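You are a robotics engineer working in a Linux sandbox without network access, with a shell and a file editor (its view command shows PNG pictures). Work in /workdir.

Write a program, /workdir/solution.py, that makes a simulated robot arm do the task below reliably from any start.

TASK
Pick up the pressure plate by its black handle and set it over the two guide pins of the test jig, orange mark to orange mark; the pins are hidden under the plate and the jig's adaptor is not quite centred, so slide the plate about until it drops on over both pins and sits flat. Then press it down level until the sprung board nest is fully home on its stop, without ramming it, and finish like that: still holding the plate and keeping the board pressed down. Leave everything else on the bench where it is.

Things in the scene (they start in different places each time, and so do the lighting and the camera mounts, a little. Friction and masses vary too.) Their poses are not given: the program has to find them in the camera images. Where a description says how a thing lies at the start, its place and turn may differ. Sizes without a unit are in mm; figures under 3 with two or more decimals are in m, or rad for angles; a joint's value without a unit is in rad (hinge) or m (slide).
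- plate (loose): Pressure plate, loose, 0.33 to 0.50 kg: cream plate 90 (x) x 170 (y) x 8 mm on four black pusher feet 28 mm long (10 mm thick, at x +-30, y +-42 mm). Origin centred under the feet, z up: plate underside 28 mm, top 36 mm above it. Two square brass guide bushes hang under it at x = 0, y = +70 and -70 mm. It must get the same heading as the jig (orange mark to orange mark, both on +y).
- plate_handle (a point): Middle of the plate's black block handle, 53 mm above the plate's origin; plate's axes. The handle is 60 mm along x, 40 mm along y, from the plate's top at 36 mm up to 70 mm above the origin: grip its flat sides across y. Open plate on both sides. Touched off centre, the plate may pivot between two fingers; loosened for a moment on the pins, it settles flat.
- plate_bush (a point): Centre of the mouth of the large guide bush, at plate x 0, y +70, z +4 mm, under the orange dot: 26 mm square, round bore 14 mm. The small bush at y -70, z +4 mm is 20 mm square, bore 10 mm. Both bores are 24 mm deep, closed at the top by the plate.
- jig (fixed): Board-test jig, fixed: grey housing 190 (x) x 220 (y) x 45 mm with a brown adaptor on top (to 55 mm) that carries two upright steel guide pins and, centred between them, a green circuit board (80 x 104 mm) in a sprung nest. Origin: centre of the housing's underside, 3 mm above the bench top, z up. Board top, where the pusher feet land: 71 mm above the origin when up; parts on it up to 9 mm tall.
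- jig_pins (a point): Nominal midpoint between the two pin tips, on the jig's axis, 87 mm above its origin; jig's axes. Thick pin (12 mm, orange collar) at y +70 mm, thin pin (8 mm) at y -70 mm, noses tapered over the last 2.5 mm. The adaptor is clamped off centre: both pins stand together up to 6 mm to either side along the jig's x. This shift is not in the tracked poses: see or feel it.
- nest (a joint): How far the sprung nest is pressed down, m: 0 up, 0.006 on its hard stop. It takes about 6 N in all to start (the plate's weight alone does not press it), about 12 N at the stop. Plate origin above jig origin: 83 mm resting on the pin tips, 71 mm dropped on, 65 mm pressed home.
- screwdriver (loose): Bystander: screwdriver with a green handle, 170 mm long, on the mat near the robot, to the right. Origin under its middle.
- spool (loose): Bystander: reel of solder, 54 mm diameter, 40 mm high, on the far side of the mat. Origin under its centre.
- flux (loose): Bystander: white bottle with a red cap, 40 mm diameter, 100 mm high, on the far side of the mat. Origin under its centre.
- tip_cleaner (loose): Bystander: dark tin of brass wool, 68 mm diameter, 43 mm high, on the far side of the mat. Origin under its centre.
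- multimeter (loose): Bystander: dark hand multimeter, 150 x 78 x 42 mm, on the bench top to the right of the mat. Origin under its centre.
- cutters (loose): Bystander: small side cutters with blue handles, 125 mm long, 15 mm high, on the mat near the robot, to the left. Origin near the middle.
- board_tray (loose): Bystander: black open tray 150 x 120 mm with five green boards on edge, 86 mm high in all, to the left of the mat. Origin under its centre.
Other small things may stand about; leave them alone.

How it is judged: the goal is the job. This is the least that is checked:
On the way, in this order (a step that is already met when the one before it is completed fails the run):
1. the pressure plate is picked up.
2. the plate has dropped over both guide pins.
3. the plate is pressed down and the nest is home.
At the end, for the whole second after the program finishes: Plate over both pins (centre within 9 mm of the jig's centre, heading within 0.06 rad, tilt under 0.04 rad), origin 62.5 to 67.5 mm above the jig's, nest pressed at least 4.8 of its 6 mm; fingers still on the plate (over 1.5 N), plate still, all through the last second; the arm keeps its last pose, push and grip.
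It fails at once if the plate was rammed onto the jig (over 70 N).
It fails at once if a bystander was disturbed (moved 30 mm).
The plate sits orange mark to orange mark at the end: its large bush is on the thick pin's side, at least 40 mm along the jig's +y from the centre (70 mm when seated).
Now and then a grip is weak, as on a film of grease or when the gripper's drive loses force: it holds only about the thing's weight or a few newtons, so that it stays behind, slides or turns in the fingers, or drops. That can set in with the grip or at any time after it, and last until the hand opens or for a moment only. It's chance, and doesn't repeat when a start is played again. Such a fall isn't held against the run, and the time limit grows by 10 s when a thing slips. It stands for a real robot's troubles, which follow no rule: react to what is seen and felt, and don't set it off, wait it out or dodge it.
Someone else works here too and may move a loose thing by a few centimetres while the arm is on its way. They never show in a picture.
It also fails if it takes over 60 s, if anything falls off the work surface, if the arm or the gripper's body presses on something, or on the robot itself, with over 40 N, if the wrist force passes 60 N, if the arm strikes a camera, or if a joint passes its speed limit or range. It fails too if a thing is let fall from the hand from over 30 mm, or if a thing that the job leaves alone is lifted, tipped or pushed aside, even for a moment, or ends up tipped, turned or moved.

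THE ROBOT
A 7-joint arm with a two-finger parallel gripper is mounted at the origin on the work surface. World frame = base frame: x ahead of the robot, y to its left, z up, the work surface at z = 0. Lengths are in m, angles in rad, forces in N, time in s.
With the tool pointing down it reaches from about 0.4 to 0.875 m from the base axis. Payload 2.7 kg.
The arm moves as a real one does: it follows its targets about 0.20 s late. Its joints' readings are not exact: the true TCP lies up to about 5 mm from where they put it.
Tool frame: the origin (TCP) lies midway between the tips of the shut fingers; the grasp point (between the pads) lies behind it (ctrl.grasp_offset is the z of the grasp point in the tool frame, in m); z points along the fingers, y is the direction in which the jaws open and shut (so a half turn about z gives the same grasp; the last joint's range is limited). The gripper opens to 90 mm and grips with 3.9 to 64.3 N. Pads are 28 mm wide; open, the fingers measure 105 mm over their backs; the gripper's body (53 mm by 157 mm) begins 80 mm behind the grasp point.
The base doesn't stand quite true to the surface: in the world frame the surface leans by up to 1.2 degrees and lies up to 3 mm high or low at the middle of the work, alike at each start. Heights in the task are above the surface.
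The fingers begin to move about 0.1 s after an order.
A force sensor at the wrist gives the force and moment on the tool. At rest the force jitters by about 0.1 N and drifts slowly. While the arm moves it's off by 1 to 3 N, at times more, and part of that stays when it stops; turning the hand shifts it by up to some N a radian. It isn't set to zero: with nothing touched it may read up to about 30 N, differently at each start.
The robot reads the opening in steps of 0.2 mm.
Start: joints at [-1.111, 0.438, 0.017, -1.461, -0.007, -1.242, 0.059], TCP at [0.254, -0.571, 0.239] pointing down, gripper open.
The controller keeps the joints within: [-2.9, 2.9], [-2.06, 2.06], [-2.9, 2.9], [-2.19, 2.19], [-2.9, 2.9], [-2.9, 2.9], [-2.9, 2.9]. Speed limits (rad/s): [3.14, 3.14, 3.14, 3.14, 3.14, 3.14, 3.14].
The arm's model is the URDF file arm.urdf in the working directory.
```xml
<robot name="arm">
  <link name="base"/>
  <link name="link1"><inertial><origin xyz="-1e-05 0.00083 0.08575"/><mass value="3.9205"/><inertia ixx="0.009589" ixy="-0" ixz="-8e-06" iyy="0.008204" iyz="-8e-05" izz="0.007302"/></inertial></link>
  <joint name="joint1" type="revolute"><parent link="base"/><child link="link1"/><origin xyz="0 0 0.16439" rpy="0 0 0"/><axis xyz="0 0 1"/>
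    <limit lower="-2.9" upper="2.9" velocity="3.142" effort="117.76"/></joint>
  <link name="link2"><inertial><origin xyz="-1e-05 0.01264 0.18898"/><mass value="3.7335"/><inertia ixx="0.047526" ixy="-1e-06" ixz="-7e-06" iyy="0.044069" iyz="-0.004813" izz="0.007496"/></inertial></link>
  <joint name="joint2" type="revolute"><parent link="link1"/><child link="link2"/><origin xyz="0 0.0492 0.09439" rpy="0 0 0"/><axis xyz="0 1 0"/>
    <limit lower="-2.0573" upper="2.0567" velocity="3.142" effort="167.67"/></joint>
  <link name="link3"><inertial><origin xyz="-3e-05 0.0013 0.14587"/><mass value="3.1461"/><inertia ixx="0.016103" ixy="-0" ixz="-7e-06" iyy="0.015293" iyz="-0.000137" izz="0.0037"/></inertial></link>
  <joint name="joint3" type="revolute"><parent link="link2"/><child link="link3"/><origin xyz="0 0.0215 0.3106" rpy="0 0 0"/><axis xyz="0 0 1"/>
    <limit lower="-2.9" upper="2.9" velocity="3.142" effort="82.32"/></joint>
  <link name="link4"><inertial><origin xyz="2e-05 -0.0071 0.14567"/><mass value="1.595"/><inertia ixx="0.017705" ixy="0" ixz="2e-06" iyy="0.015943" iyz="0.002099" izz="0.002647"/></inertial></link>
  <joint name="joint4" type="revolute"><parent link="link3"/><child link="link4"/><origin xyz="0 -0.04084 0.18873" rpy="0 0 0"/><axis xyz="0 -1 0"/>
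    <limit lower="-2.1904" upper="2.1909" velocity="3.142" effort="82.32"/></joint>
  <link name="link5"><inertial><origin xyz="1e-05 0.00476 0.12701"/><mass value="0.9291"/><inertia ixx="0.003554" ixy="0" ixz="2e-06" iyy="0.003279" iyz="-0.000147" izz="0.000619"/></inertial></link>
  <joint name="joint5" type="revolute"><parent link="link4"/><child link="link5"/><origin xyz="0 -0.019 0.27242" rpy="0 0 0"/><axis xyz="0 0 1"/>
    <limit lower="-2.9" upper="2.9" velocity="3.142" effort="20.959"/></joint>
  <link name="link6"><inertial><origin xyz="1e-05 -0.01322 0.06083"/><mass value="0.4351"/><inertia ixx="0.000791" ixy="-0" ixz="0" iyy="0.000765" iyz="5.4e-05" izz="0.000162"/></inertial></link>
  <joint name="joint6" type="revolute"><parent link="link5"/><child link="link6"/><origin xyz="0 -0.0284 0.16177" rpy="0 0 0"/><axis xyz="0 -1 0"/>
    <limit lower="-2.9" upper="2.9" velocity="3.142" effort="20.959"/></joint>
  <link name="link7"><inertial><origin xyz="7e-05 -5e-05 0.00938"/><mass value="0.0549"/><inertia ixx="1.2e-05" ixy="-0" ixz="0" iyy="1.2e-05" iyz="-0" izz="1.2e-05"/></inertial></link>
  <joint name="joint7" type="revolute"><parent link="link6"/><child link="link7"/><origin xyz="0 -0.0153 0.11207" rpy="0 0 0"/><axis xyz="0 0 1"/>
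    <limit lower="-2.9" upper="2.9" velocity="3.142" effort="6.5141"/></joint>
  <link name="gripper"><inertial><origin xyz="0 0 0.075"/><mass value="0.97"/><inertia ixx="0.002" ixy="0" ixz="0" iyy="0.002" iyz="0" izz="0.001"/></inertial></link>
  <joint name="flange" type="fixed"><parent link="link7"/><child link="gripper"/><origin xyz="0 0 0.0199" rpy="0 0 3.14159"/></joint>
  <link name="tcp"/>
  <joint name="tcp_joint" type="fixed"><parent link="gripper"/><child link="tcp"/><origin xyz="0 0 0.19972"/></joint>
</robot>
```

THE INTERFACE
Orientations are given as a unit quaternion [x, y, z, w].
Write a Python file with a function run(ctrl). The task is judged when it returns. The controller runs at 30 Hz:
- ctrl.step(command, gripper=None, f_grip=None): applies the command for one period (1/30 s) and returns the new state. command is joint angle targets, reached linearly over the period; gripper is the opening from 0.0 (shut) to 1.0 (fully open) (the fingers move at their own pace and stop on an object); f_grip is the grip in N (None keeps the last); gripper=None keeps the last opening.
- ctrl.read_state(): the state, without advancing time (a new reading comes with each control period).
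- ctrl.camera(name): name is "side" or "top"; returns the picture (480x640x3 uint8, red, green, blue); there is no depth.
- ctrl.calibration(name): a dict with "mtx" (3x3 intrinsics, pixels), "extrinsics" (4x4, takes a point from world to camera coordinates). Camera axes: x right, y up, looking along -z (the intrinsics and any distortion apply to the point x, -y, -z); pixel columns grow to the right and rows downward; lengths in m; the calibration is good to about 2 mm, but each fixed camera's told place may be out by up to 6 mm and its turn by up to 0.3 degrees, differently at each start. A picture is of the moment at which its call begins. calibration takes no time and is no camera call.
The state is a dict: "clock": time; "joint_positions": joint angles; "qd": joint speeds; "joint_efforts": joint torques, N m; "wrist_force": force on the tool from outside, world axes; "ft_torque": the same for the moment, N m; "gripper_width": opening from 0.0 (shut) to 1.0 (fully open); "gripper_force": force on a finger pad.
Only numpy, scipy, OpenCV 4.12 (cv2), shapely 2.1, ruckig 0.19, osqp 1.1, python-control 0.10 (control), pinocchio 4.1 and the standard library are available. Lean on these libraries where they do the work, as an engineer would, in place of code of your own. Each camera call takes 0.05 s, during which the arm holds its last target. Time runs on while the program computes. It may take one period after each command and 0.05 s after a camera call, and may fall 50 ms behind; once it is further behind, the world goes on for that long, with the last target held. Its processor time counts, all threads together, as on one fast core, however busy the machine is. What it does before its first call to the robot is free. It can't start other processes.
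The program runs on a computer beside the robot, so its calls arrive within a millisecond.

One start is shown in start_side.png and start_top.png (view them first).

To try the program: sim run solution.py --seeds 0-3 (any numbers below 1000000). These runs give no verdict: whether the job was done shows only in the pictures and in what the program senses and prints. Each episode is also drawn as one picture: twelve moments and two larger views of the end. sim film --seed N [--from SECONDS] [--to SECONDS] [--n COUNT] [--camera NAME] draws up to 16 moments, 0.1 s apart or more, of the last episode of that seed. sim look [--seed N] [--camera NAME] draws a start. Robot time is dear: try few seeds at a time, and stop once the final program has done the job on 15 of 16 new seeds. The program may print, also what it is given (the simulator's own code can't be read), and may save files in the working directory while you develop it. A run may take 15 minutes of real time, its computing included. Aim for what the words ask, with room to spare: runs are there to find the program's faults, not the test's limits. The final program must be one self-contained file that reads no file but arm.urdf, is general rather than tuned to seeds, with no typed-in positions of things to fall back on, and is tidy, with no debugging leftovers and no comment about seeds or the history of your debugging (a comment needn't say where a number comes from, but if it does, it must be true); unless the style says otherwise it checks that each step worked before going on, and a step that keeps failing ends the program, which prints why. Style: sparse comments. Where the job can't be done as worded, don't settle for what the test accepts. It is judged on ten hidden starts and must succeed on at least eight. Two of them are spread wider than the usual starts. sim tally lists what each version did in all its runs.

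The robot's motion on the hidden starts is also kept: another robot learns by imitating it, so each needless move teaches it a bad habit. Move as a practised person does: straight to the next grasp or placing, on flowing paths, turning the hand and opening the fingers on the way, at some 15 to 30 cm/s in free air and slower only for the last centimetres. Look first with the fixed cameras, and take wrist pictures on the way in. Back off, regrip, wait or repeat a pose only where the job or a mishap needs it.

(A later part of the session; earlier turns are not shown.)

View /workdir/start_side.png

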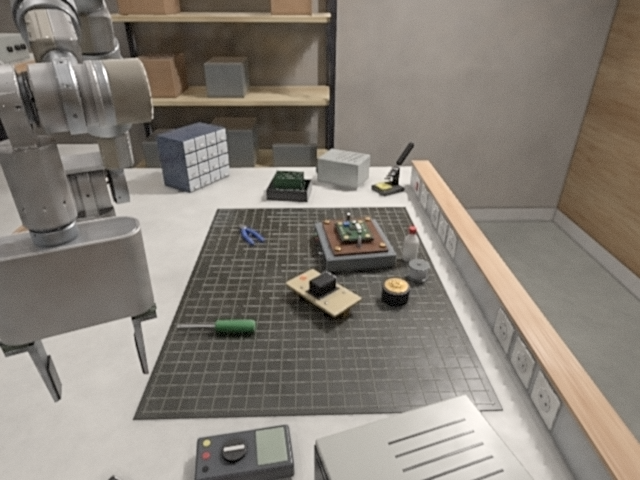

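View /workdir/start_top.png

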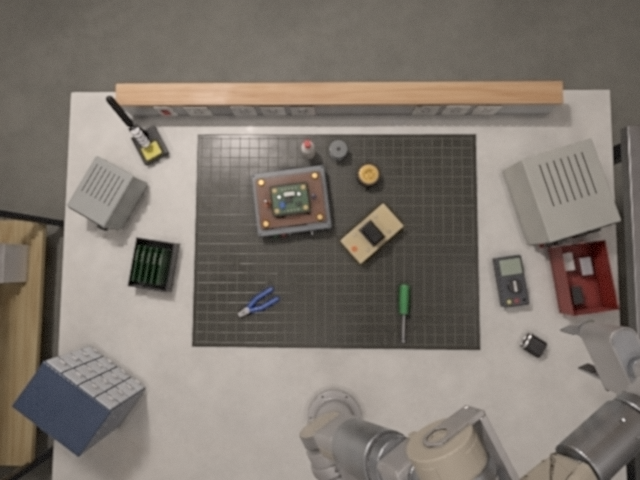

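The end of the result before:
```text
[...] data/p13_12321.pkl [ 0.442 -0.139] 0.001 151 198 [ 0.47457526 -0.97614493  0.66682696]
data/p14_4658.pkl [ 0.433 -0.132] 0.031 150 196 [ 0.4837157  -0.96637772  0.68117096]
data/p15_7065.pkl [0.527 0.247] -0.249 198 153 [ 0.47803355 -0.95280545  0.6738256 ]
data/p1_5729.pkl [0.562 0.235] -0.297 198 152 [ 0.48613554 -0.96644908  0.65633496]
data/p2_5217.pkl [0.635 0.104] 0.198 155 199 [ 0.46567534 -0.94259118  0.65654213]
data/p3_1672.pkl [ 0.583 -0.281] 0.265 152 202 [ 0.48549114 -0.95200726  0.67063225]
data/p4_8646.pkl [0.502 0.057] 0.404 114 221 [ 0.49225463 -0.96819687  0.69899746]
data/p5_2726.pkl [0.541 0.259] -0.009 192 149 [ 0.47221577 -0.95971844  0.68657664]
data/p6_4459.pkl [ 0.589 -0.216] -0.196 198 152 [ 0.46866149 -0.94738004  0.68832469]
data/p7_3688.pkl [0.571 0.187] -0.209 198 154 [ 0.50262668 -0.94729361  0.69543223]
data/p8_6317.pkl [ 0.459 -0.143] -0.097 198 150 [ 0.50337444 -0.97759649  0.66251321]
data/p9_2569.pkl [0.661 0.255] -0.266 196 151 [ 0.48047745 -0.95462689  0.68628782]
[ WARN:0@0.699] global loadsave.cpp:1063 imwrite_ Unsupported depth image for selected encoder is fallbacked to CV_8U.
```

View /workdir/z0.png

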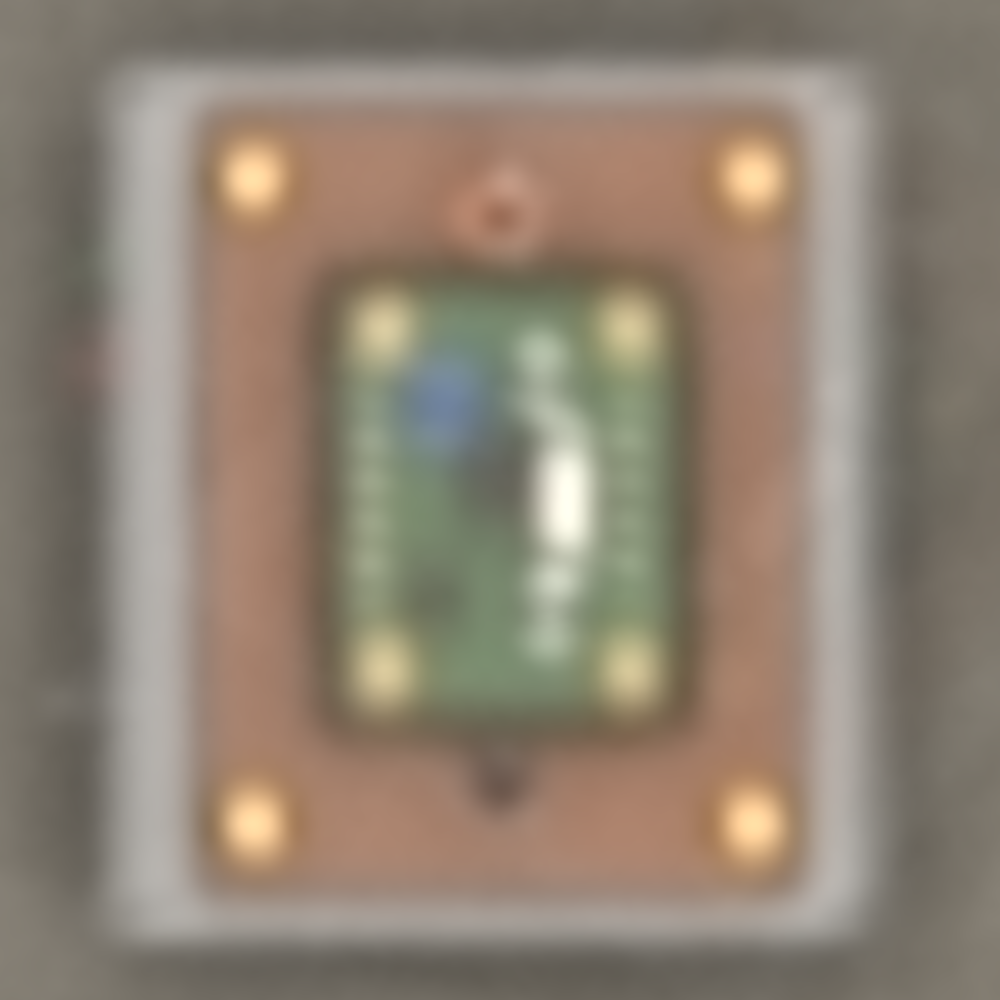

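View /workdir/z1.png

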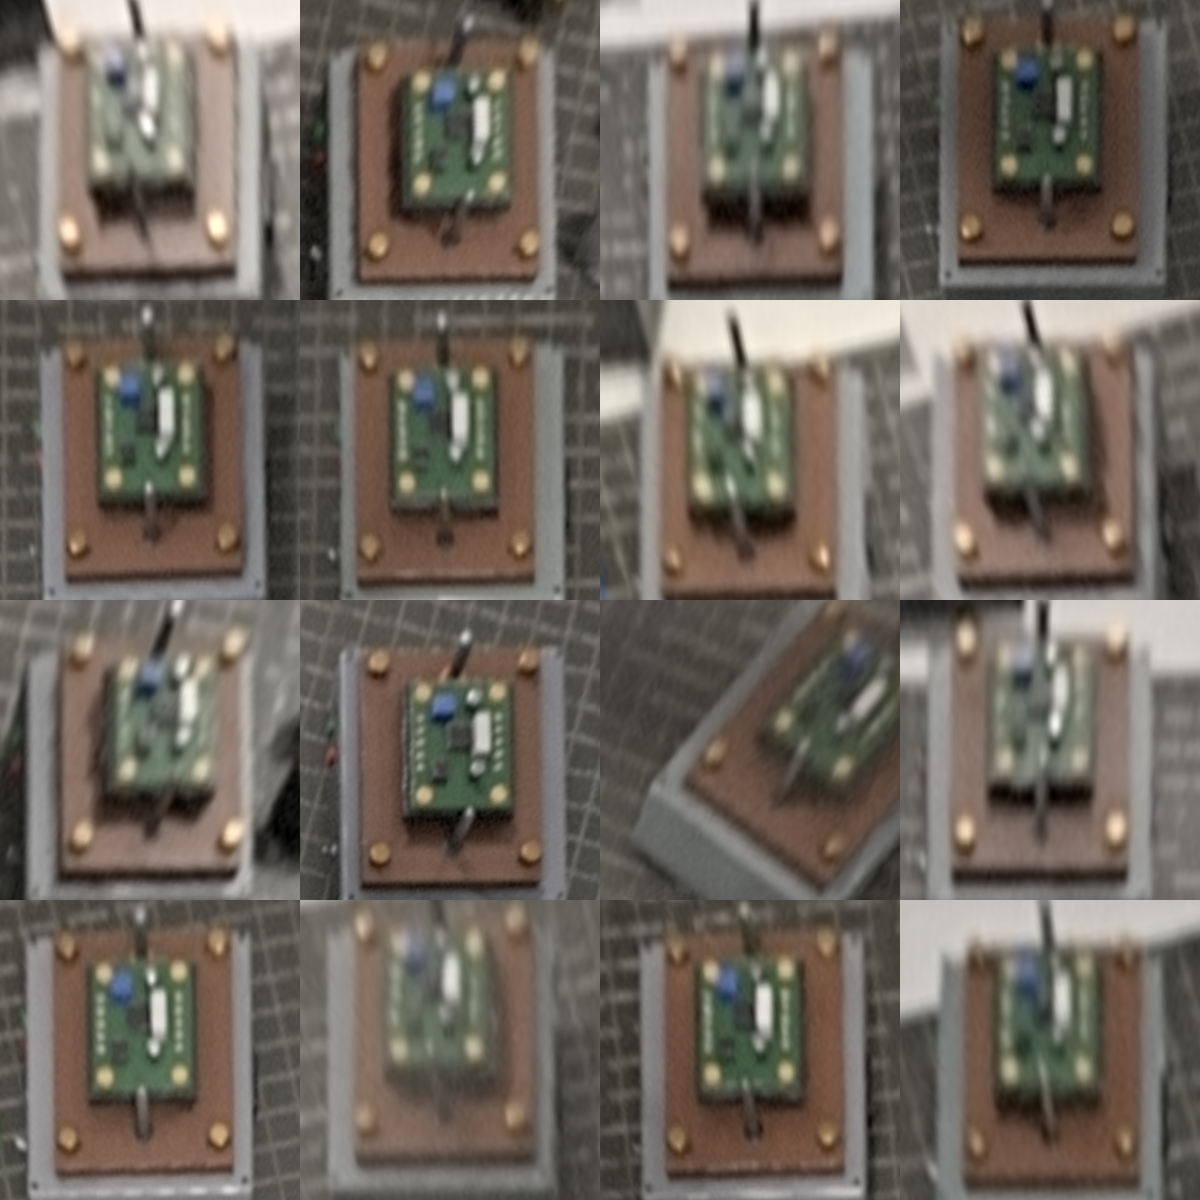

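```bash
cd /workdir; cat > dev/t1.py <<'E'
import pickle,glob,cv2,numpy as np,sys
sys.path.insert(0,'dev')
np.set_printoptions(linewidth=200,suppress=True,precision=3)
d=pickle.load(open('data/p2_5217.pkl','rb'))
im=np.mean(d['side'],0).round().astype(int)
print(im[342:358,345].T); print(im[335,325:340].T);print(im[290:302,352].T)
im=np.mean(d['top'],0).round().astype(int)
print(im[192:206,405].T)
import pinocchio as pin
m=pin.buildModelFromUrdf('arm.urdf');dt=m.createData();q=d['state']['joint_positions']
pin.framesForwardKinematics(m,dt,q);print(dt.oMf[m.getFrameId('tcp')]);print([dt.oMi[i].translation for i in range(8)])
rows=[]
for f in sorted(glob.glob('data/p*.pkl')):
    d=pickle.load(open(f,'rb'))
    a=d['side'][0][170:380,200:460].astype(np.float32);r,g,b=a.transpose(2,0,1)
    rows.append(np.vstack([a,np.dstack([np.clip((g-b)*4,0,255)]*3)]))
cv2.imwrite('z0.png',np.vstack([np.hstack(rows[:8]),np.hstack(rows[8:16])])[:,:,::-1].astype(np.uint8))
E
python dev/t1.py
```

View /workdir/z0.png

```text
[[200 202 204 204 193 156 104  74  42  12  16  11   4  16  34  30]
 [185 188 190 192 181 146  96  66  36   6  11   7   2  12  30  27]
 [157 160 162 164 156 122  76  50  23   0   4   3   0   4  23  22]]
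[[ 98  98  95  90  90  88 118 178 197 196 196 196 195 192 188]
 [ 96  96  94  88  87  82 110 168 185 184 182 182 182 178 176]
 [ 91  92  88  82  78  72  94 148 162 158 155 154 154 152 148]]
[[104 104 109 124 131 164 197 207 209 206 208 203]
 [104 102 106 120 125 156 186 195 196 192 194 192]
 [ 98  96  99 111 112 140 166 170 169 166 170 170]]
[[ 84  84  86  86  82  76  90 132 172 188 190 190 188 184]
 [ 80  80  82  82  76  68  81 119 157 172 172 172 170 167]
 [ 71  71  72  72  64  54  62  96 128 139 138 138 137 136]]
  R =
    0.406629    -0.913593 -0.000607053
   -0.913592     -0.40663   0.00155514
 -0.00166761 -7.77675e-05    -0.999999
  p =  0.254037 -0.570594  0.237617

[array([0., 0., 0.]), array([0.   , 0.   , 0.164]), array([0.044, 0.022, 0.259]), array([ 0.122, -0.087,  0.54 ]), array([ 0.121, -0.178,  0.71 ]), array([ 0.223, -0.415,  0.622]), array([ 0.268, -0.564,  0.569]), array([ 0.254, -0.571,  0.457])]
```

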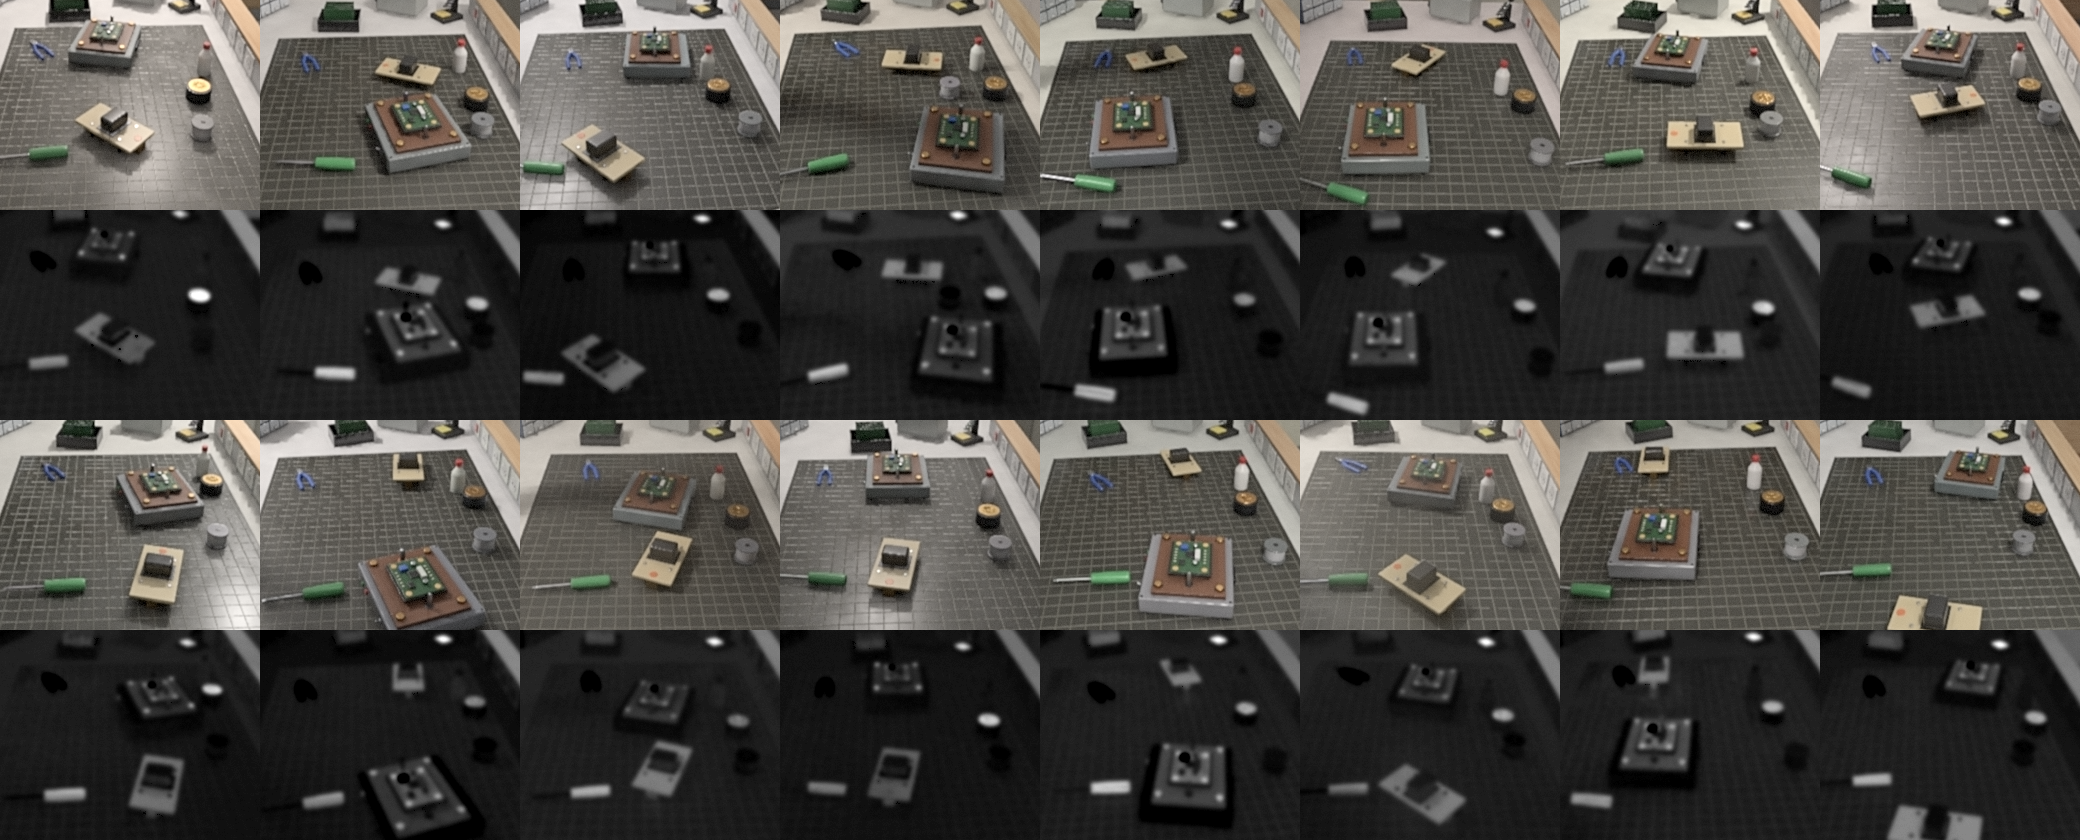

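```bash
cd /workdir; cat > dev/a_head.py <<'E'
"""Pick up the pressure plate, set it over the jig's guide pins and press the nest home.

Poses are [x, y, z, yaw, roll, pitch] in the bench frame, whose z = 0 is the top of the mat.
"""
import cv2
import numpy as np
import pinocchio as pin
from scipy.special import ndtr

cv2.setNumThreads(1)
DT = 1 / 30

# The bench in the robot's base frame: lean about x and y, and the mat's height under the base.
BENCH = pin.SE3(pin.exp3(np.array([0.0, 0.0, 0.0])), np.array([0.0, 0.0, 0.003]))
AREA = (0.28, 0.88, -0.50, 0.50)

PLATE_HALF = np.array([0.045, 0.085])
PLATE_UNDER, PLATE_TOP, HANDLE_TOP = 0.028, 0.036, 0.070
ON_PINS, DROPPED_ON, HOME = 0.083, 0.071, 0.065
SIGNS = np.array([[1, 1], [-1, 1], [-1, -1], [1, -1]])
# Brass screws on the adaptor and pads on the board; they shift together with the pins.
JIG_DOTS = np.vstack([np.c_[SIGNS * [0.062, 0.081], [0.058] * 4],
                      np.c_[SIGNS * [0.030, 0.042], [0.071] * 4]])


class Failure(Exception):
    pass


def wrap(angle):
    return (angle + np.pi) % (2 * np.pi) - np.pi


def se3(pose):
    return pin.SE3(pin.rpy.rpyToMatrix(pose[4], pose[5], pose[3]), np.array(pose[:3], float))


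def pose_of(frame, near_yaw=0.0):
    roll, pitch, yaw = pin.rpy.matrixToRpy(frame.rotation)
    return np.r_[frame.translation, near_yaw + wrap(yaw - near_yaw), roll, pitch]


def place(pose, points):
    return points @ pin.rpy.rpyToMatrix(pose[4], pose[5], pose[3]).T + pose[:3]


def box(half_x, half_y, low, high):
    return np.array([[*(s * [half_x, half_y]), z] for s in SIGNS for z in (low, high)])


def robust_fit(residuals, x, prior, spread, rounds=3):
    """Gauss-Newton with Cauchy weights and a Gaussian prior; residuals are in units of their noise."""
    x = np.array(x, float)
    for _ in range(rounds):
        r = residuals(x)
        jac = np.stack([residuals(x + 1e-6 * e) - r for e in np.eye(len(x))], 1) / 1e-6
        step = np.zeros(len(x))
        for scale in (8.0, 4.0, 2.0, 2.0):
            w = 1 / (1 + ((r + jac @ step) / scale) ** 2)
            info = (jac.T * w) @ jac + np.diag(spread ** -2.0)
            step = -np.linalg.solve(info, jac.T @ (w * r) + (x - prior) / spread ** 2)
        x += step
    return x

E
cat > dev/b_vis.py <<'E'

class Camera:
    def __init__(self, calibration):
        self.intrinsics = calibration["mtx"] @ np.diag([1.0, -1.0, -1.0])
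        self.told = calibration["extrinsics"] @ BENCH.homogeneous
        self.correct(np.zeros(6))

    def correct(self, error):
        extrinsics = pin.SE3(pin.exp3(error[3:]), error[:3]).homogeneous @ self.told
        self.matrix = self.intrinsics @ extrinsics[:3]
        self.centre = -extrinsics[:3, :3].T @ extrinsics[:3, 3]

    def project(self, points):
        h = points @ self.matrix[:, :3].T + self.matrix[:, 3]
        return h[..., :2] / h[..., 2:]


def sample(image, pixels):
    flat = pixels.reshape(len(pixels), -1, 2).astype(np.float32)
    values = cv2.remap(image, flat, None, cv2.INTER_LINEAR, borderMode=cv2.BORDER_REPLICATE)
    return values.reshape(pixels.shape[:-1] + image.shape[2:])


class View:
    """One picture as brightness, yellowness and redness, with a mask of what the arm hides."""
    MIX = np.float32([[0.299, 0.587, 0.114], [0, 1, -1], [1, -1, 0]])

    def __init__(self, camera, rgb, solids=()):
        self.camera = camera
        self.image = cv2.transform(rgb.astype(np.float32), self.MIX)
        self.hidden = np.zeros(rgb.shape[:2], np.uint8)
        for solid in solids:
            self.cover(self.hidden, solid)
        area = self.plan(self.image, AREA, 0.0, 0.02).reshape(-1, 3)
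        grey = np.median(area[:, 1:] / (area[:, :1] + 1), axis=0)
        self.image = cv2.transform(self.image, np.float32([[1, 0, 0], [-grey[0], 1, 0], [-grey[1], 0, 1]]))

    def cover(self, mask, solid):
        cv2.fillConvexPoly(mask, cv2.convexHull(self.camera.project(solid).round().astype(np.int32)), 1)

    def plan(self, image, area, height, cell):
        """The image laid out on a level plane: columns along x, rows along y."""
        grid = np.array([[cell, 0, area[0]], [0, cell, area[2]], [0, 0, height], [0, 0, 1]])
        size = round((area[1] - area[0]) / cell) + 1, round((area[3] - area[2]) / cell) + 1
        return cv2.warpPerspective(image, self.camera.matrix @ grid, size,
                                   flags=cv2.INTER_LINEAR | cv2.WARP_INVERSE_MAP)

    def at(self, points):
        return sample(self.image, self.camera.project(points))


def creaminess(colours):
    light, yellow, red = np.moveaxis(colours, -1, 0)
    share = yellow / (light + 10)
    return (np.clip((share - 0.02) / 0.04, 0, 1) * np.clip((0.48 - share) / 0.1, 0, 1)
            * np.clip((yellow - 5) / 6, 0, 1) * np.clip((red + 4) / 4, 0, 1)
            * np.clip((1.3 * yellow - red) / 6, 0, 1))


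def find_jig(view):
    """Rough pose of the adaptor: a green board in a brown surround, turned to fit the brass dots."""
    cell = 0.004
    plan = view.plan(view.image, AREA, 0.065, cell)
    red = np.clip(plan[..., 2] / (plan[..., 0] + 10), -0.12, 0.12)
    radius = cell * np.hypot(*np.mgrid[-19:20, -19:20])
    board, surround = radius < 0.036, (radius > 0.062) & (radius < 0.076)
    score = np.minimum(-cv2.filter2D(red, -1, board / board.sum()), cv2.filter2D(red, -1, surround / surround.sum()))
    row, column = np.unravel_index(score.argmax(), score.shape)
    if score.max() < 0.02:
        raise Failure("the jig is not in sight")
    shifts = np.mgrid[-4:5, -4:5, 0:1].reshape(3, -1).T * 0.002 + [AREA[0] + cell * column, AREA[2] + cell * row, 0]
    yaws = np.arange(-np.pi / 2, np.pi / 2, 0.035)
    turned = np.array([place([0, 0, 0, yaw, 0, 0], JIG_DOTS) for yaw in yaws])
    brass = view.at(turned[:, None] + shifts[None, :, None])[..., 1].sum(-1)
    i, j = np.unravel_index(brass.argmax(), brass.shape)
    pose = np.r_[shifts[j], yaws[i], 0, 0]
    # The orange collar and the board's blue part both lie on the +y side.
    marks = np.array([[0, 0.070, 0.058], [-0.015, 0.023, 0.077]])
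    ends = view.at(place(pose, np.array([marks, marks * [-1, -1, 1]])))
    if (ends[0] - ends[1])[0, 2] - (ends[0] - ends[1])[1, 1] < 0:
        pose[3] = wrap(pose[3] + np.pi)
    return pose


def jig_dots(view, pose):
    """Pixel centres of the jig's brass dots near where the pose puts them, and which were found."""
    ring = np.array([[np.cos(a), np.sin(a), 0] for a in np.arange(12) * np.pi / 6])
    disc = np.vstack([ring * 0.0045, ring[::2] * 0.0022])
    shape = view.camera.project(place(pose, JIG_DOTS[:, None] + np.vstack([disc, ring * 0.0095])))
    centres = view.camera.project(place(pose, JIG_DOTS))

    def best(shifts, mix):
        values = sample(view.image, shape[:, None] + shifts[:, :, None]) @ mix
        return values[..., :len(disc)].mean(-1) - np.sort(values[..., len(disc):])[..., 3:10].mean(-1)

    grid = np.mgrid[-6:7, -6:7].reshape(2, -1).T.astype(float)
    common = grid[best(np.tile(grid, (8, 1, 1)), np.float32([0.1, 1, 0])).clip(max=12).sum(0).argmax()]
    shifts = common + np.tile(grid / 4, (8, 1, 1))
    score = best(shifts, np.float32([1, 2, 0]))
    weight = np.maximum(score - 0.8 * score.max(1, keepdims=True), 0) + 1e-9
    offsets = (weight[..., None] * shifts).sum(1) / weight.sum(1)[:, None]
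    return centres + offsets, score.max(1) > 12


def plate_templates(cell):
    y, x = np.mgrid[-22:23, -22:23] * cell
    for yaw in np.arange(0, np.pi, np.pi / 24):
        u = np.abs(x * np.cos(yaw) + y * np.sin(yaw))
        v = np.abs(y * np.cos(yaw) - x * np.sin(yaw))
        face = (u < 0.043) & (v < 0.083) & ((u > 0.036) | (v > 0.028))
        rim = (u < 0.062) & (v < 0.102) & ((u > 0.049) | (v > 0.089))
        yield yaw, np.float32(face / face.sum() - rim / rim.sum())


PLATE_CELL = 0.005
PLATE_TEMPLATES = list(plate_templates(PLATE_CELL))


def search_plate(views, area, height):
    """Rough pose of a level plate whose origin is at the given height, and how well it matches."""
    cream = 0
    for view in views:
        seen = view.plan(1 - view.hidden, area, height + PLATE_TOP, PLATE_CELL)
        cream = cream + seen * (creaminess(view.plan(view.image, area, height + PLATE_TOP, PLATE_CELL)) - 0.4)
    cream = np.float32(cream / len(views))
    scores = np.array([cv2.matchTemplate(cream, t, cv2.TM_CCORR) for _, t in PLATE_TEMPLATES])
    k, row, column = np.unravel_index(scores.argmax(), scores.shape)
    x, y = area[0] + (column + 22) * PLATE_CELL, area[2] + (row + 22) * PLATE_CELL
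    return np.array([x, y, height, PLATE_TEMPLATES[k][0], 0, 0]), scores.max()


def face_orange_dot(views, pose):
    """The pose, turned half round if the orange dot is at its other end; None if no dot is seen."""
    spots = np.mgrid[-1:2, -1:2, 0:1].reshape(3, -1).T * 0.004 + [0, 0.070, PLATE_TOP]
    ends = place(pose, np.array([spots, spots * [1, -1, 1]]))
    lead = 0.0
    for view in views:
        colours = view.at(ends)
        orange = (colours[..., 2] / (colours[..., 0] + 10)).max(1)
        lead += orange[0] - orange[1]
    if abs(lead) < 0.03:
        return None
    return pose if lead > 0 else pose_of(se3(pose) * se3([0, 0, 0, np.pi, 0, 0]))


def rim_pieces():
    """Short stretches of the plate's top edge: middles, directions and outward normals."""
    for axis, count in ((0, 12), (1, 7)):
        for sign in (-1, 1):
            normal, along = sign * np.eye(3)[axis], np.eye(3)[1 - axis]
            for s in np.linspace(-1, 1, count) * (PLATE_HALF[1 - axis] - 0.011):
                yield normal * PLATE_HALF[axis] + along * s + [0, 0, PLATE_TOP], along, normal


RIM, RIM_ALONG, RIM_OUT = map(np.array, zip(*rim_pieces()))
HANDLE = box(0.032, 0.022, PLATE_TOP, HANDLE_TOP)


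def plate_edges(view, pose, reach):
    """Rim points found within `reach` pixels of the pose: (model points, pixels, pixel normals).

    The profile across the rim is matched to three blurred bands: top face, side face, background.
    """
    project = view.camera.project
    middle = project(place(pose, RIM))
    along = project(place(pose, RIM + 0.005 * RIM_ALONG)) - middle
    normal = along[:, ::-1] * [1, -1] / np.linalg.norm(along, axis=1)[:, None]
    normal *= np.sign(((project(place(pose, RIM + 0.005 * RIM_OUT)) - middle) * normal).sum(1))[:, None]
    side = ((project(place(pose, RIM - [0, 0, PLATE_TOP - PLATE_UNDER])) - middle) * normal).sum(1).clip(min=0)

    across = np.arange(-reach - 3, reach + 6.1, 0.5)
    pixels = (middle[:, None, None] + across[:, None, None] * normal[:, None, None]
              + np.linspace(-1, 1, 5)[:, None] * along[:, None, None])
    profile = sample(view.image, pixels).mean(2)

    shifts = np.arange(-reach, reach + 0.1, 0.25)
    s = across - shifts[:, None]
    beyond = s - side[:, None, None]
    window = np.clip(s + 3, 0, 1) * np.clip(2.5 - beyond, 0, 1)
    outer = ndtr(beyond / 0.7)
    top = np.broadcast_to(ndtr(-s / 0.7), outer.shape)
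    bands = np.stack([top, 1 - top - outer, outer], -1)
    weighted = np.swapaxes(bands * window[..., None], -1, -2)
    light = profile[:, None, :, :1]
    shading = np.array([0.6, -1, 0])
    moment = weighted @ light
    levels = np.linalg.solve(weighted @ bands + 0.15 * np.outer(shading, shading), moment)
    square = (window * light[..., 0] ** 2).sum(-1)
    variance = square - moment.sum((-1, -2)) ** 2 / window.sum(-1)
    misfit = square - (levels * moment).sum((-1, -2))
    strength = np.sqrt(np.maximum(variance - 2 * misfit, 0) / window.sum(-1))

    inner = np.clip(s + 3.5, 0, 1) * np.clip(-1 - s, 0, 1)
    inside = np.einsum("sa,pac->psc", inner / inner.sum(1, keepdims=True), profile)
    fit = np.maximum(variance - misfit, 0) / (misfit + 0.03 * variance + 60)
    fit = fit * (creaminess(inside) > 0.3) * (strength > 3)
    k = fit.argmax(1).clip(1, len(shifts) - 2)
    rows = np.arange(len(RIM))
    before, peak, after = (fit[rows, k + i] for i in (-1, 0, 1))
    shift = shifts[k] + 0.125 * (after - before) / np.maximum(2 * peak - before - after, 1e-6)
    found = middle + shift[:, None] * normal

    hidden = view.hidden.copy()
    view.cover(hidden, place(pose, HANDLE))
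    clear = sample(hidden, middle[:, None] + np.array([-2, 0, 2])[:, None] * normal[:, None]).max(1) == 0
    good = clear & (peak > 3) & (peak >= np.maximum(before, after))
    return (RIM[good], found[good], normal[good]), clear.sum()


EDGE_NOISE = 0.2


def edge_errors(camera, pose, edges):
    points, pixels, normals = edges
    return ((camera.project(place(pose, points)) - pixels) * normals).sum(1) / EDGE_NOISE


def fit_plate(views, guess, spread, reaches=(3, 1.5)):
    """Plate pose from its rim, with the numbers of rim pieces that agree and that are in sight."""
    pose = guess
    for reach in reaches:
        edges, in_sight = zip(*(plate_edges(view, pose, reach) for view in views))

        def errors(p):
            return np.concatenate([edge_errors(v.camera, p, e) for v, e in zip(views, edges)])

        pose = robust_fit(errors, pose, guess, np.array(spread), rounds=1)
    return pose, int((np.abs(errors(pose)) < 3).sum()), int(sum(in_sight))


ON_MAT = [0.02, 0.02, 0.0005, 0.2, 0.002, 0.002]


def survey(views):
    """Jig and plate poses from both cameras, correcting the cameras' mounts so that they agree."""
    top = views[0]
    jig = find_jig(top)
    plate, match = search_plate([top], AREA, 0.0)
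    plate = face_orange_dot([top], fit_plate([top], plate, ON_MAT)[0])
    if match < 0.4 or plate is None:
        raise Failure("the plate is not in sight")
    spread = np.r_[ON_MAT, ON_MAT, ([0.003] * 3 + [0.0025] * 3) * 2]
    prior = x = np.r_[jig, plate, np.zeros(12)]
    for fine in (False, True):
        dots = [jig_dots(view, x[:6]) for view in views]
        edges = [plate_edges(view, x[6:12], 2)[0] if fine or view is top else None for view in views]

        def errors(p):
            parts = []
            for i, view in enumerate(views):
                view.camera.correct(p[12 + 6 * i:18 + 6 * i])
                pixels, found = dots[i]
                parts.append((view.camera.project(place(p[:6], JIG_DOTS)) - pixels)[found].ravel() / 0.15)
                if edges[i] is not None:
                    parts.append(edge_errors(view.camera, p[6:12], edges[i]))
            return np.concatenate(parts)

        x = robust_fit(errors, x, prior, spread, rounds=2)
        errors(x)
    if dots[0][1].sum() < 5:
        raise Failure("the jig's marks are not in sight")
    survey.dbg = x, dots, edges
    return x[:6], x[6:12]
E
cat > dev/t2.py <<'E'
import pickle,glob,time,sys
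exec(open('dev/a_head.py').read()+open('dev/b_vis.py').read())
np.set_printoptions(linewidth=220,suppress=True,precision=2)
tiles=[];DR=[];ER=[]
def tile(rgb,c,pts,lines,z=5,h=45):
    u,v=c.round().astype(int); t=cv2.resize(cv2.getRectSubPix(rgb,(2*h,2*h),(float(u)-.5,float(v)-.5)),None,fx=z,fy=z,interpolation=cv2.INTER_CUBIC)
    f=lambda p:tuple(((p-[u-h,v-h]+.5)*z-.5).round().astype(int).tolist())
    for p in lines: cv2.circle(t,f(p),1,(0,255,255),-1)
    for p in pts: cv2.circle(t,f(p),1,(255,0,0),-1)
    return t
for f in sorted(glob.glob('data/p*.pkl')):
    d=pickle.load(open(f,'rb')); t=time.process_time()
    views=[View(Camera(d[n+'_cal']),d[n][0]) for n in('top','side')]; t1=time.process_time()
    jig,plate=survey(views); x,dots,edges=survey.dbg
    t2=time.process_time(); r=fit_plate(views,plate,ON_MAT)
    print(f[5:9],'%.3f %.3f %.3f'%(t1-t,t2-t1,time.process_time()-t2),jig[:4]*1e3,plate[:4]*1e3,r[1:],x[12:]*1e3)
    DR.append([dots[i][0]-v.camera.project(place(jig,JIG_DOTS)) for i,v in enumerate(views)])
    v=views[1]
    tiles.append(tile(d['side'][0],v.camera.project(place(plate,RIM)).mean(0),edges[1][1],v.camera.project(place(plate,RIM))))
print(np.median(DR,0).reshape(2,-1),np.std(DR,0).reshape(2,-1),sep='\n')
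cv2.imwrite('z0.png',np.vstack([np.hstack(tiles[i*4:i*4+4]) for i in range(4)])[:,:,::-1])
E
OMP_NUM_THREADS=1 python dev/t2.py
```

View /workdir/z0.png

```text
p0_4 0.008 0.036 0.006 [ 518.94  268.87    0.41 -241.31] [  523.18  -152.13     0.46 -2326.18] (62, 71) [-1.45  1.86 10.46  2.37 -5.33 -0.04 -0.85 -3.8  -0.51  2.17 -2.09  5.53]
p10_ 0.004 0.031 0.007 [ 602.92 -140.17    0.82  218.2 ] [ 614.92  124.72    0.26 1138.55] (60, 66) [-0.29  1.33 11.84  2.21  2.64  1.66 -0.62  0.65  1.22 -2.89 -4.43  4.78]
p11_ 0.002 0.031 0.006 [584.13 213.28  -0.17 -74.39] [ 437.14 -234.15    0.95  744.65] (62, 70) [-1.89  0.5   5.94 -1.16 -5.16  1.05  0.09 -2.35  0.55 -0.85 -1.74  1.81]
p12_ 0.004 0.032 0.006 [ 649.27 -219.97    0.35 -246.4 ] [  584.65   153.72     0.85 -1769.69] (63, 68) [ 1.2   0.68 10.66  1.78  2.65 -1.22 -0.12  6.69  2.63  0.53 -1.03  3.45]
p13_ 0.002 0.031 0.006 [ 440.44 -139.12    0.81   14.53] [ 507.92  213.84    0.36 1892.38] (64, 67) [ 1.75  1.06 13.36  0.69  2.45 -1.16 -0.12  2.46  0.17 -3.81 -1.68  4.68]
p14_ 0.003 0.030 0.006 [ 427.88 -137.51    0.1    38.12] [ 511.09  241.      0.74 -584.78] (62, 66) [ 0.03  2.02  5.35  2.13  3.7   2.32 -1.58  1.73  1.31 -1.62 -2.05  0.57]
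p15_ 0.002 0.030 0.007 [ 521.66  240.87   -0.28 -252.22] [ 578.92 -152.13    1.37 1498.91] (68, 70) [-5.21  2.42 12.79  4.31 -1.05  1.73 -1.24 -0.19  6.73 -3.95 -1.44  1.56]
p1_5 0.001 0.030 0.006 [ 557.17  231.19   -0.28 -287.82] [  556.11   -49.25     1.38 -1284.75] (69, 70) [-4.47  1.47 10.09  1.47 -0.24 -2.26 -0.33 -1.3   4.83  1.97  2.24  1.8 ]
p2_5 0.005 0.030 0.006 [635.29 109.76  -0.03 189.36] [ 591.74 -226.9     0.93 -276.76] (71, 73) [-1.78 -0.28 12.54  1.19 -5.02  0.45  1.3  -1.91  0.44 -0.38 -1.84  1.53]
p3_1 0.002 0.030 0.006 [ 580.68 -284.93    0.49  271.75] [626.25 255.99   0.43 -84.44] (65, 67) [-1.76 -1.3  10.08  1.1   3.95  0.92  2.5   1.23  3.09 -5.24 -3.93  0.69]
p4_8 0.002 0.030 0.006 [ 554.61   87.26    0.28 -276.05] [ 558.52 -176.29    0.68 2764.44] (62, 67) [-2.41 -1.61 10.29 -0.88 -2.08 -3.1   2.92  2.11  3.97  2.08 -0.57  3.75]
p5_2 0.004 0.031 0.006 [535.53 261.15   0.24 -11.82] [ 513.63 -173.05    0.68 2917.73] (67, 72) [-2.8   1.92  9.58  2.3  -4.01 -0.17 -1.18 -3.2   1.41  2.34  1.38  0.53]
p6_4 0.002 0.030 0.006 [ 585.26 -217.39    0.43 -191.66] [618.38 307.44   0.62 182.95] (55, 62) [ 1.81  1.61  9.72  2.73  1.89 -4.85 -1.02  4.63  1.12 -2.42  1.91  6.68]
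p7_3 0.004 0.032 0.006 [ 567.38  192.27    0.02 -208.41] [ 537.49 -249.51    0.94  845.51] (67, 71) [-1.36  0.62  7.64  1.11 -5.37 -0.95 -0.05  1.52  2.39  3.21  0.49  1.82]
p8_6 0.001 0.031 0.006 [ 459.34 -143.91    0.26  -88.81] [435.44 282.96   0.88 -18.49] (60, 66) [ 2.59  0.33 11.82 -0.11  2.85 -2.42  1.11  3.71 -0.91 -2.67 -0.28  2.55]
p9_2 0.004 0.031 0.006 [ 660.52  254.9    -0.13 -269.05] [ 518.48 -348.29    0.85 1343.63] (66, 69) [-2.29  0.44  4.59  1.15 -3.36  0.55  0.11  0.69  3.01 -2.54 -0.83  1.43]
[[ 0.43  0.03  0.49 -0.16 -0.37 -0.19 -0.36  0.01  0.04  0.01  0.02  0.07 -0.08  0.04  0.06  0.01]
 [ 0.05 -0.4   0.02  0.05  0.06 -0.76 -0.   -1.06  0.09  0.02 -0.35  0.22  0.04  0.09 -0.01  0.04]]
[[0.25 0.11 0.23 0.15 0.22 0.15 0.31 0.11 0.05 0.07 0.07 0.08 0.05 0.07 0.06 0.06]
 [0.28 0.35 0.34 0.58 0.3  0.26 0.28 0.27 0.24 0.12 0.36 0.15 0.15 0.11 0.21 0.11]]
```

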